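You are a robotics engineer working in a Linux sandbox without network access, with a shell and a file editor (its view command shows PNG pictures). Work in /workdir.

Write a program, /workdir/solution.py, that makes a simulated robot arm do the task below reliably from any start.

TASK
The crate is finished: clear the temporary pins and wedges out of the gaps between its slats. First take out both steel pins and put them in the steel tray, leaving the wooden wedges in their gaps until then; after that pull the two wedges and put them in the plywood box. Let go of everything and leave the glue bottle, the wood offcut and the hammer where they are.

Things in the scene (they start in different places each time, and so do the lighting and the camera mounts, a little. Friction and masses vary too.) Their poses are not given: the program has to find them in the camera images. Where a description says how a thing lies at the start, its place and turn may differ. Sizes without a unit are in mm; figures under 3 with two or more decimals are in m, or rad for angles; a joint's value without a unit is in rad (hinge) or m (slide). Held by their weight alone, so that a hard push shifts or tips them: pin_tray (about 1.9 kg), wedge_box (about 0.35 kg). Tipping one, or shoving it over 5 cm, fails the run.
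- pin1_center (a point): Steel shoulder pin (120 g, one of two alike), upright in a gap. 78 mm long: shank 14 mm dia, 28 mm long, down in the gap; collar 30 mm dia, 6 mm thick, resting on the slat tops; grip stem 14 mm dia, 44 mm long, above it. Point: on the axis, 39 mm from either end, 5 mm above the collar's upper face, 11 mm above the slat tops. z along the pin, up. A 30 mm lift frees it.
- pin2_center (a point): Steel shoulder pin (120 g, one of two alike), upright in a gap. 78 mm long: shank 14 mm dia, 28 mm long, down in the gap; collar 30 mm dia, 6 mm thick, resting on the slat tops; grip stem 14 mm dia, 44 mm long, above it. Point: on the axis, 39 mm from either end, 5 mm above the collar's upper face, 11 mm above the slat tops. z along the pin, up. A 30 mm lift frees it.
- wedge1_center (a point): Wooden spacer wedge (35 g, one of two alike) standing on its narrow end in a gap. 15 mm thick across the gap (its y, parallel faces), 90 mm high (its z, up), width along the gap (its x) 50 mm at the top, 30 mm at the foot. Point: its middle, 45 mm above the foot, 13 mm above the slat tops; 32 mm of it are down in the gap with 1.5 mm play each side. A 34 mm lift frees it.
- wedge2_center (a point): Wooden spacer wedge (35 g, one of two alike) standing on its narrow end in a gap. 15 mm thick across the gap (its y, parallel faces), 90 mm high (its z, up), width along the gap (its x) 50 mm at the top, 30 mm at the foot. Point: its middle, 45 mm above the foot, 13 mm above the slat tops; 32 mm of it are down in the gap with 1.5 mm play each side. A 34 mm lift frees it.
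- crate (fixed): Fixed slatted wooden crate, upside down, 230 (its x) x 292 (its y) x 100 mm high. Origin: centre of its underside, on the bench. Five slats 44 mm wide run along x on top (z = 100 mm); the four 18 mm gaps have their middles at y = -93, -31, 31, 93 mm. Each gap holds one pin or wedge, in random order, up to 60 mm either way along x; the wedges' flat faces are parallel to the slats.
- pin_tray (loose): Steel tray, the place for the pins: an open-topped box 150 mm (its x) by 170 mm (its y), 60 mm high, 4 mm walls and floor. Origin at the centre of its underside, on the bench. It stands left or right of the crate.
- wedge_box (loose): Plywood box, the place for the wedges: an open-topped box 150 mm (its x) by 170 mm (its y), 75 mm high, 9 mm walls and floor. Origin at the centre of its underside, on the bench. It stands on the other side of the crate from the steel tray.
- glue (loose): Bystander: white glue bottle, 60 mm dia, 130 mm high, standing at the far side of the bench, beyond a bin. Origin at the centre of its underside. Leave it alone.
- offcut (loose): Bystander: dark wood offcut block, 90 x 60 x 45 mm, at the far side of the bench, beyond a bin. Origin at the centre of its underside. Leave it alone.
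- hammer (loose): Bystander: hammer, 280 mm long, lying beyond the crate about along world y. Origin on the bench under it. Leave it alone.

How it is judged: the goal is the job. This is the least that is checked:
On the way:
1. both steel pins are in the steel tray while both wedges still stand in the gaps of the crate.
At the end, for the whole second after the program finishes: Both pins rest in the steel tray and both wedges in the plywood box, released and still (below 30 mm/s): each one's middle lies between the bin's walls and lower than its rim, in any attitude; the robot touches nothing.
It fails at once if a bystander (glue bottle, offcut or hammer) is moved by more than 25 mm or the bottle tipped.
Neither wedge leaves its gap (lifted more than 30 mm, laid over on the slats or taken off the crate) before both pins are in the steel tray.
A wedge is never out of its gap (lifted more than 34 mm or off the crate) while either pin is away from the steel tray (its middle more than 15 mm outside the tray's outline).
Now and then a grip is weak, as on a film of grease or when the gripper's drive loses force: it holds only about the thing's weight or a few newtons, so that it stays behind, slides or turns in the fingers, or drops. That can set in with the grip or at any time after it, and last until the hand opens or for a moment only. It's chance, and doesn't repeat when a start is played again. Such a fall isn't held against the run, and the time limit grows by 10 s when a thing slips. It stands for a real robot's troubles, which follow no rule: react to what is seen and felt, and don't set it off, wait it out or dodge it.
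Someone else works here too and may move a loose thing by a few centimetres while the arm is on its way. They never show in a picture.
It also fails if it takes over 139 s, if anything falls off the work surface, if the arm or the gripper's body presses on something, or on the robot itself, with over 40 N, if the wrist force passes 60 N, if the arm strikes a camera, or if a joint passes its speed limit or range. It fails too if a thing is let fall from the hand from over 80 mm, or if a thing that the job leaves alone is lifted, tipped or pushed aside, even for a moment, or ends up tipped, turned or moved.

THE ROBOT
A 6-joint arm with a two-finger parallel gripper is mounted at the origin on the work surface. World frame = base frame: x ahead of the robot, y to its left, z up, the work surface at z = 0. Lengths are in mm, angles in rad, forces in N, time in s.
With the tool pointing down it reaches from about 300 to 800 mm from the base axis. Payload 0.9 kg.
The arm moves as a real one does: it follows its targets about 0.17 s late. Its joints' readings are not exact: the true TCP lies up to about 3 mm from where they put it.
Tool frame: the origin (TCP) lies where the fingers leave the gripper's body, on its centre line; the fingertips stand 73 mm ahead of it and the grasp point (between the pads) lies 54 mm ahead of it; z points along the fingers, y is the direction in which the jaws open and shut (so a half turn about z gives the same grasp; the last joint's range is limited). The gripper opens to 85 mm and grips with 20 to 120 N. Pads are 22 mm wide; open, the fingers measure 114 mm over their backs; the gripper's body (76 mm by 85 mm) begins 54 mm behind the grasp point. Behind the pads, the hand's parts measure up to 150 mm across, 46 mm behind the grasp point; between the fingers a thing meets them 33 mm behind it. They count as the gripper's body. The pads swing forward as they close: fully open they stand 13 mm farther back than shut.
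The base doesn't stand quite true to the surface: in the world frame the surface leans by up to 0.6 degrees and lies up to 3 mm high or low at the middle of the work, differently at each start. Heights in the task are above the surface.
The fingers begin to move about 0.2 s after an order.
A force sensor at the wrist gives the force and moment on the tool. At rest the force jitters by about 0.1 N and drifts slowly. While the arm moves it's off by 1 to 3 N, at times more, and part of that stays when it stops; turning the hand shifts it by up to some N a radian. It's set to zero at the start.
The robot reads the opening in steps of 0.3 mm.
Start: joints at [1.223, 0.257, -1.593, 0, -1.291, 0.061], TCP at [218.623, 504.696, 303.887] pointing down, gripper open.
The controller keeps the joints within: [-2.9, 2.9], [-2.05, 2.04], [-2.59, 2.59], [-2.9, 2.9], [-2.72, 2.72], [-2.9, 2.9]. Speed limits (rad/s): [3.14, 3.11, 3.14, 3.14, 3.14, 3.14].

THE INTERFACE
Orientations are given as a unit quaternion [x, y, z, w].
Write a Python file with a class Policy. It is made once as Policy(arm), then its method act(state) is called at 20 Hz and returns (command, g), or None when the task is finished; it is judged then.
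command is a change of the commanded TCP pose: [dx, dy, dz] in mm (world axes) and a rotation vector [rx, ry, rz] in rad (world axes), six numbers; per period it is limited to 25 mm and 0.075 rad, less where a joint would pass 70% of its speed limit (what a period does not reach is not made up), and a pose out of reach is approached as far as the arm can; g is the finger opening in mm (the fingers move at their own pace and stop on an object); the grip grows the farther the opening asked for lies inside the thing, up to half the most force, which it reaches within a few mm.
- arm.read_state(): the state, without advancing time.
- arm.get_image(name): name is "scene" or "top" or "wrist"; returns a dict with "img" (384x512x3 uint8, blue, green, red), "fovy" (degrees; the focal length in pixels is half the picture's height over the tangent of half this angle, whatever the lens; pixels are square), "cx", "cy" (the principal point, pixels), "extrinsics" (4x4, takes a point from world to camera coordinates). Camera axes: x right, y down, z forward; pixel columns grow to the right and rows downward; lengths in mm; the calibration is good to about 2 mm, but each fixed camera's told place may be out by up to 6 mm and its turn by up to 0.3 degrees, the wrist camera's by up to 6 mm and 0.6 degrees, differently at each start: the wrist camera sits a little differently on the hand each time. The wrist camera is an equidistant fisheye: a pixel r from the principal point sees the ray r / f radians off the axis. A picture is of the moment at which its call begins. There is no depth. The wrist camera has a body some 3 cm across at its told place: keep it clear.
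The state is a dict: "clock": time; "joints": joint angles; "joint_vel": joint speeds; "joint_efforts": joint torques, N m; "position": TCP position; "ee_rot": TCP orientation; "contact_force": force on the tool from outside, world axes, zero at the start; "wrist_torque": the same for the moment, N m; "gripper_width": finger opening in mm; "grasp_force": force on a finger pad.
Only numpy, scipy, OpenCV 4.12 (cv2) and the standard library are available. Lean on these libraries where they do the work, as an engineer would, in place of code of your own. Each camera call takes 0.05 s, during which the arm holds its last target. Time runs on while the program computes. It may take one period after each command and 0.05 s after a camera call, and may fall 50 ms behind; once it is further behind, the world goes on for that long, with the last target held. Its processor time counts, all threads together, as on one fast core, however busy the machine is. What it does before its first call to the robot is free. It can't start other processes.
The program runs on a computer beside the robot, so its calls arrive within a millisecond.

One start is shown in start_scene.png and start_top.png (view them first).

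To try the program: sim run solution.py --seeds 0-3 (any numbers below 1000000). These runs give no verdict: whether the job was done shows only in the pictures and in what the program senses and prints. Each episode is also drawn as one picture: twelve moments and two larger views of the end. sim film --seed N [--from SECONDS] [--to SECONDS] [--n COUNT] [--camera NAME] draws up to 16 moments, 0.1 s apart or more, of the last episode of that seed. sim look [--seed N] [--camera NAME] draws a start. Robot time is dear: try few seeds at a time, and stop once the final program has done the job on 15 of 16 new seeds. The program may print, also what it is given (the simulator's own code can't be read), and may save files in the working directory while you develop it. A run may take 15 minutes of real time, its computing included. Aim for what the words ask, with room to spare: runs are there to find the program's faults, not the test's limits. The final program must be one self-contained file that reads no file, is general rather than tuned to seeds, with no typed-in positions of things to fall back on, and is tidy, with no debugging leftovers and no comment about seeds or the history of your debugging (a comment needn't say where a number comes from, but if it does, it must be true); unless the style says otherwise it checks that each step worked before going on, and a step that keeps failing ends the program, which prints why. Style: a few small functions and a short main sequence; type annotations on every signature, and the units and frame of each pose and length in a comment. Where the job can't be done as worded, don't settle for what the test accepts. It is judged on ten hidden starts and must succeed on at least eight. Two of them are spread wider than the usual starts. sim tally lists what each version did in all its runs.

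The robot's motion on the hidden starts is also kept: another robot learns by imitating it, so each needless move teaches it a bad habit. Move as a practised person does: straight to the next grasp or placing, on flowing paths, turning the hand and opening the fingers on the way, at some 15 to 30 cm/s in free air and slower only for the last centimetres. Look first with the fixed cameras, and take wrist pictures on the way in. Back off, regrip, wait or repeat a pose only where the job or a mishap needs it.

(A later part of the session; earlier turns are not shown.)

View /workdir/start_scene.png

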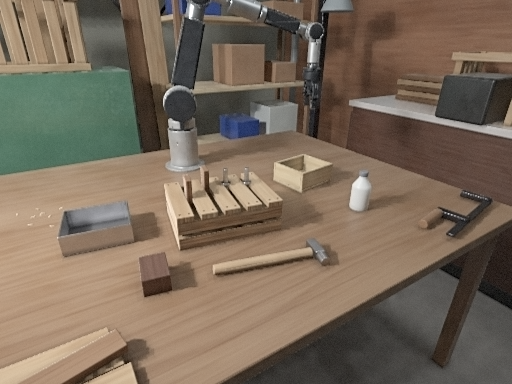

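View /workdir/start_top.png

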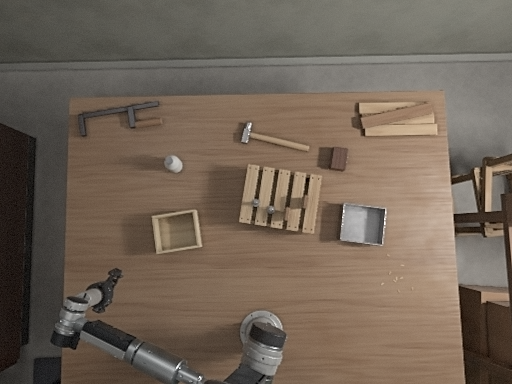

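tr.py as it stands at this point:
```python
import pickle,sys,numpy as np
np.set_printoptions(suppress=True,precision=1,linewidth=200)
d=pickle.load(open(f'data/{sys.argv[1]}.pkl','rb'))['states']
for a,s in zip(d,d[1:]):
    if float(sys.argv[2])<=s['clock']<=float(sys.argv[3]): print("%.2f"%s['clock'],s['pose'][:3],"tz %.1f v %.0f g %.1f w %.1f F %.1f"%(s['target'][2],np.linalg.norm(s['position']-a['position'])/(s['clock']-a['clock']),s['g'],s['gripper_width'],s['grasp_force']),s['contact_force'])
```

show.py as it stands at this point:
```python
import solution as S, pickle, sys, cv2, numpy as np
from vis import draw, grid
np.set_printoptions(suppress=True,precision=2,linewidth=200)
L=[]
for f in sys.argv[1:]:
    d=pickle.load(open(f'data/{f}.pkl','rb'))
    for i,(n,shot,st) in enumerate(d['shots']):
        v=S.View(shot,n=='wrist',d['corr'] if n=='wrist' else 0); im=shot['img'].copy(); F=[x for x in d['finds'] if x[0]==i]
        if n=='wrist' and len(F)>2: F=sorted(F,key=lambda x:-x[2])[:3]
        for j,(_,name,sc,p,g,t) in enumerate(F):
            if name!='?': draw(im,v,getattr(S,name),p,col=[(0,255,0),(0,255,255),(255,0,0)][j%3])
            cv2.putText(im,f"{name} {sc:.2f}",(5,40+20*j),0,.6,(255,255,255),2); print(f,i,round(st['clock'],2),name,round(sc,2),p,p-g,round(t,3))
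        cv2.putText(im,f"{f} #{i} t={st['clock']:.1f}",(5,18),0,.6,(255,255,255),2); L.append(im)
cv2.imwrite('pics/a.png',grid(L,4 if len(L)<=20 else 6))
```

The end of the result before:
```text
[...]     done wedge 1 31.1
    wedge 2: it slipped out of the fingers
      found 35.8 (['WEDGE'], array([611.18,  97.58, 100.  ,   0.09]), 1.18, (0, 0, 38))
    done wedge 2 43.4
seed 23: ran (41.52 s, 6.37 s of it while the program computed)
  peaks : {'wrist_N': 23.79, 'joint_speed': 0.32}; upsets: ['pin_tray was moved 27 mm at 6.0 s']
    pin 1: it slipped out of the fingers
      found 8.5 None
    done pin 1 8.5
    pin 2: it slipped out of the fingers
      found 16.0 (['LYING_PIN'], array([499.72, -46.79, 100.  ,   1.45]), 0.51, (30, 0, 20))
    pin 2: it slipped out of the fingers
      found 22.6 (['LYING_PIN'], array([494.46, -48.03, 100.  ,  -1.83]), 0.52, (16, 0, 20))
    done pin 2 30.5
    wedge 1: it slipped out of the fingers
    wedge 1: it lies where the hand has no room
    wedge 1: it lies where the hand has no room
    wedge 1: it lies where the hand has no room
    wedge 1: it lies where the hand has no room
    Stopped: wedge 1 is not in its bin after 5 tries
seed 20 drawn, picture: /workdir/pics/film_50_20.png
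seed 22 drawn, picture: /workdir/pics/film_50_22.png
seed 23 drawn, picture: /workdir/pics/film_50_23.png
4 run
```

```bash
cd /workdir; sed -i "s/F=\[x for x in d\['finds'\] if x\[0\]==i\]/F=[x for x in d['finds'] if (x[0] if x[0]>1 else 0)==i]/" show.py; python3 show.py i20 i21 | grep i21; cp pics/a.png pics/b.png; python3 show.py i23 >/dev/null; python3 tr.py i23 18 21.5
```

View /workdir/pics/b.png

View /workdir/pics/a.png

```text
i21 0 0.0 CRATE 0.74 [683.96  67.59   0.    -0.22] [133.96  67.59   0.    -0.22] 0.174
i21 0 0.0 TRAY 0.72 [ 552.03 -382.88    0.      0.06] [52.03 -0.47  0.    0.06] 0.082
i21 0 0.0 TRAY 0.57 [381.75 311.37   0.    -0.15] [-118.25 -206.22    0.     -0.15] 0.075
i21 0 0.0 BOX 0.25 [375.77 307.61   0.    -0.12] [-124.23 -209.99    0.     -0.12] 0.08
18.02 [484.5 -41.5 221.7] tz 207.6 v 85 g 34.0 w 34.1 F 0.0 [ 0.6  0.4 -0.2]
18.07 [487.6 -38.8 219.4] tz 202.8 v 94 g 34.0 w 34.1 F 0.0 [ 0.  -0.   0.1]
18.12 [490.7 -35.9 216.4] tz 197.4 v 103 g 34.0 w 34.1 F 0.0 [-0.2  0.8 -0.3]
18.17 [493.5 -33.  212.9] tz 191.6 v 108 g 34.0 w 34.1 F 0.0 [0.8 0.3 0.4]
18.22 [496.  -30.3 208.7] tz 185.6 v 112 g 34.0 w 34.1 F 0.0 [ 0.  -0.8  0.7]
18.27 [498.4 -27.7 204.2] tz 179.5 v 114 g 34.0 w 34.1 F 0.0 [-0.2 -0.2 -0.2]
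18.32 [501.2 -25.3 199.5] tz 173.4 v 117 g 34.0 w 34.1 F 0.0 [-0.5 -0.   0.4]
18.37 [504.1 -23.  194.8] tz 167.4 v 119 g 34.0 w 34.1 F 0.0 [-0.4  0.4  0.4]
18.42 [506.2 -20.8 189.2] tz 161.5 v 126 g 34.0 w 34.1 F 0.0 [-0.1  0.6  0.1]
18.52 [507.7 -16.9 176.8] tz 156.1 v 131 g 34.0 w 34.1 F 0.0 [-0.   0.7 -0.5]
18.57 [508.  -15.4 171.9] tz 151.3 v 102 g 34.0 w 34.1 F 0.0 [ 0.2 -0.1 -0.8]
18.62 [508.8 -14.  167.5] tz 147.3 v 94 g 34.0 w 34.1 F 0.0 [-0.  -0.5 -0.2]
18.67 [509.7 -12.5 162.9] tz 144.2 v 98 g 34.0 w 34.1 F 0.0 [-0.3  0.1  0.1]
18.72 [510.3 -11.  158.1] tz 141.8 v 101 g 34.0 w 34.1 F 0.0 [-0.3  0.5  0.6]
18.77 [510.7  -9.7 153.4] tz 139.8 v 96 g 34.0 w 34.1 F 0.0 [-0.3  0.2 -0.1]
18.82 [511.   -8.8 149.3] tz 138.0 v 84 g 34.0 w 34.1 F 0.0 [-0.1 -0.1 -0.1]
18.87 [511.1  -8.2 146. ] tz 136.2 v 69 g 34.0 w 34.1 F 0.0 [-0.1 -0.1 -0.2]
18.92 [511.2  -8.  143.2] tz 134.5 v 54 g 34.0 w 34.1 F 0.0 [-0.   0.2 -0.1]
18.97 [511.2  -8.  141. ] tz 132.7 v 44 g 34.0 w 34.1 F 0.0 [-0.2  0.1  0.3]
19.02 [511.1  -8.  139.1] tz 131.0 v 38 g 34.0 w 34.1 F 0.0 [-0.1  0.2 -0.1]
19.07 [511.1  -8.  137.3] tz 129.2 v 36 g 34.0 w 34.1 F 0.0 [-0.1  0.1 -0.1]
19.12 [510.9  -8.  135.6] tz 127.5 v 35 g 34.0 w 34.1 F 0.0 [ 0.3 -0.3  0. ]
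19.17 [510.8  -8.  133.8] tz 125.7 v 36 g 34.0 w 34.1 F 0.0 [-0.1 -0.   0.3]
19.22 [510.6  -8.  132. ] tz 124.1 v 36 g 34.0 w 34.1 F 0.0 [-0.1  0.3  0.2]
19.27 [510.4  -8.3 130.2] tz 122.7 v 36 g 34.0 w 34.1 F 0.0 [-0.   0.2  0.1]
19.32 [510.2  -8.7 128.4] tz 121.5 v 37 g 34.0 w 34.1 F 0.0 [-0.1 -0.  -0. ]
19.37 [510.   -9.3 126.7] tz 120.7 v 37 g 34.0 w 34.1 F 0.0 [-0.   0.5 -0.1]
19.42 [509.8  -9.8 125.1] tz 120.3 v 34 g 34.0 w 34.1 F 0.0 [-0.2  0.3  0. ]
19.47 [509.6 -10.4 123.7] tz 120.1 v 30 g 34.0 w 34.1 F 0.0 [-0.2  0.1 -0. ]
19.52 [509.4 -10.8 122.6] tz 120.0 v 24 g 0.0 w 34.1 F 0.0 [0.1 0.2 0.1]
19.57 [509.3 -11.1 121.7] tz 120.0 v 18 g 0.0 w 34.1 F 0.0 [ 0.   0.1 -0. ]
19.62 [509.3 -11.4 121.2] tz 120.0 v 12 g 0.0 w 34.1 F 0.0 [0.  0.1 0. ]
19.67 [509.3 -11.5 120.9] tz 120.0 v 7 g 0.0 w 34.1 F 0.0 [-0.1  0.1  0. ]
19.72 [509.3 -11.6 120.8] tz 120.0 v 3 g 0.0 w 34.1 F 0.0 [-0.1  0.1 -0. ]
19.77 [509.9 -11.8 120.9] tz 120.0 v 11 g 0.0 w 28.1 F 4.3 [ 5.7 -0.8  6.7]
19.82 [511.9 -12.2 121.2] tz 120.0 v 34 g 0.0 w 20.7 F 7.7 [ 7.1 -1.  14.7]
19.87 [511.9 -12.3 121.4] tz 120.0 v 4 g 0.0 w 13.3 F 12.7 [ 3.5 -0.2 21.1]
19.92 [512.2 -12.3 121.5] tz 120.1 v 5 g 0.0 w 9.7 F 58.3 [ 2.4 -0.2 19.5]
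19.97 [512.1 -12.3 121.5] tz 120.7 v 0 g 0.0 w 9.7 F 58.3 [ 2.3 -0.2 19.7]
20.02 [512.1 -12.3 121.5] tz 122.1 v 0 g 0.0 w 9.7 F 58.3 [ 2.3 -0.1 19.7]
20.07 [512.  -12.3 121.5] tz 124.7 v 3 g 0.0 w 9.4 F 57.8 [ 1.1  3.4 18.6]
20.12 [511.6 -10.9 121.4] tz 128.8 v 23 g 40.0 w 4.8 F 47.1 [ 3.1 12.7 17.6]
20.17 [511.6 -10.9 121.4] tz 134.5 v 1 g 40.0 w 4.8 F 44.3 [ 4.6 12.2 13. ]
20.22 [511.  -10.8 121.6] tz 142.1 v 11 g 40.0 w 4.8 F 39.4 [ 5.8 14.2  1.1]
20.27 [509.6 -10.7 122.6] tz 151.4 v 31 g 40.0 w 4.8 F 39.7 [ 4.5 13.9 -0.7]
20.32 [508.2 -10.8 125.5] tz 162.4 v 63 g 40.0 w 3.4 F 59.8 [ 3.   8.2 -1.7]
20.37 [506.7 -11.2 130.3] tz 174.8 v 99 g 40.0 w 9.4 F 0.7 [ 0.4  1.4 -1. ]
20.42 [506.  -11.7 137.2] tz 188.1 v 138 g 40.0 w 16.8 F 0.2 [-0.4  0.2 -0.2]
20.47 [506.1 -11.8 146.1] tz 201.8 v 178 g 40.0 w 24.4 F 0.0 [ 0.7  0.4 -0.5]
20.52 [506.5 -11.8 156.7] tz 214.6 v 212 g 40.0 w 31.8 F 0.0 [-0.1  0.   0.4]
20.57 [506.8 -11.8 168.5] tz 225.6 v 237 g 40.0 w 38.9 F 0.0 [ 0.5  0.2 -0. ]
20.62 [507.2 -11.8 181.1] tz 234.2 v 253 g 40.0 w 40.0 F 0.0 [ 0.2  0.2 -0.1]
20.67 [507.6 -11.7 193.9] tz 240.0 v 255 g 40.0 w 40.0 F 0.0 [-0.   0.1  0.5]
20.72 [508.  -11.7 206. ] tz 243.3 v 242 g 40.0 w 40.0 F 0.0 [-0.7  0.7  0.3]
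20.77 [508.3 -11.7 216.6] tz 244.6 v 213 g 40.0 w 40.0 F 0.0 [0.  1.5 1.2]
20.82 [508.5 -11.7 225.2] tz 245.0 v 171 g 40.0 w 40.0 F 0.0 [-0.1  0.1  1.1]
20.87 [508.5 -11.7 231.5] tz 245.0 v 127 g 40.0 w 40.0 F 0.0 [-0.3  0.4  1.3]
20.92 [508.5 -11.7 236. ] tz 245.0 v 90 g 40.0 w 40.0 F 0.0 [0.1 0.4 0.8]
20.97 [508.6 -11.7 239. ] tz 245.0 v 60 g 40.0 w 40.0 F 0.0 [-0.   0.1  0.6]
21.02 [508.6 -11.7 240.9] tz 245.0 v 37 g 40.0 w 40.0 F 0.0 [0.1 0.3 0.3]
21.07 [508.6 -11.7 242. ] tz 245.0 v 23 g 40.0 w 40.0 F 0.0 [-0.   0.3  0.1]
21.12 [508.7 -11.8 242.8] tz 245.0 v 16 g 40.0 w 40.0 F 0.0 [-0.1  0.2  0.1]
21.17 [508.8 -11.8 243.4] tz 245.1 v 12 g 40.0 w 40.0 F 0.0 [-0.2  0.2  0. ]
```

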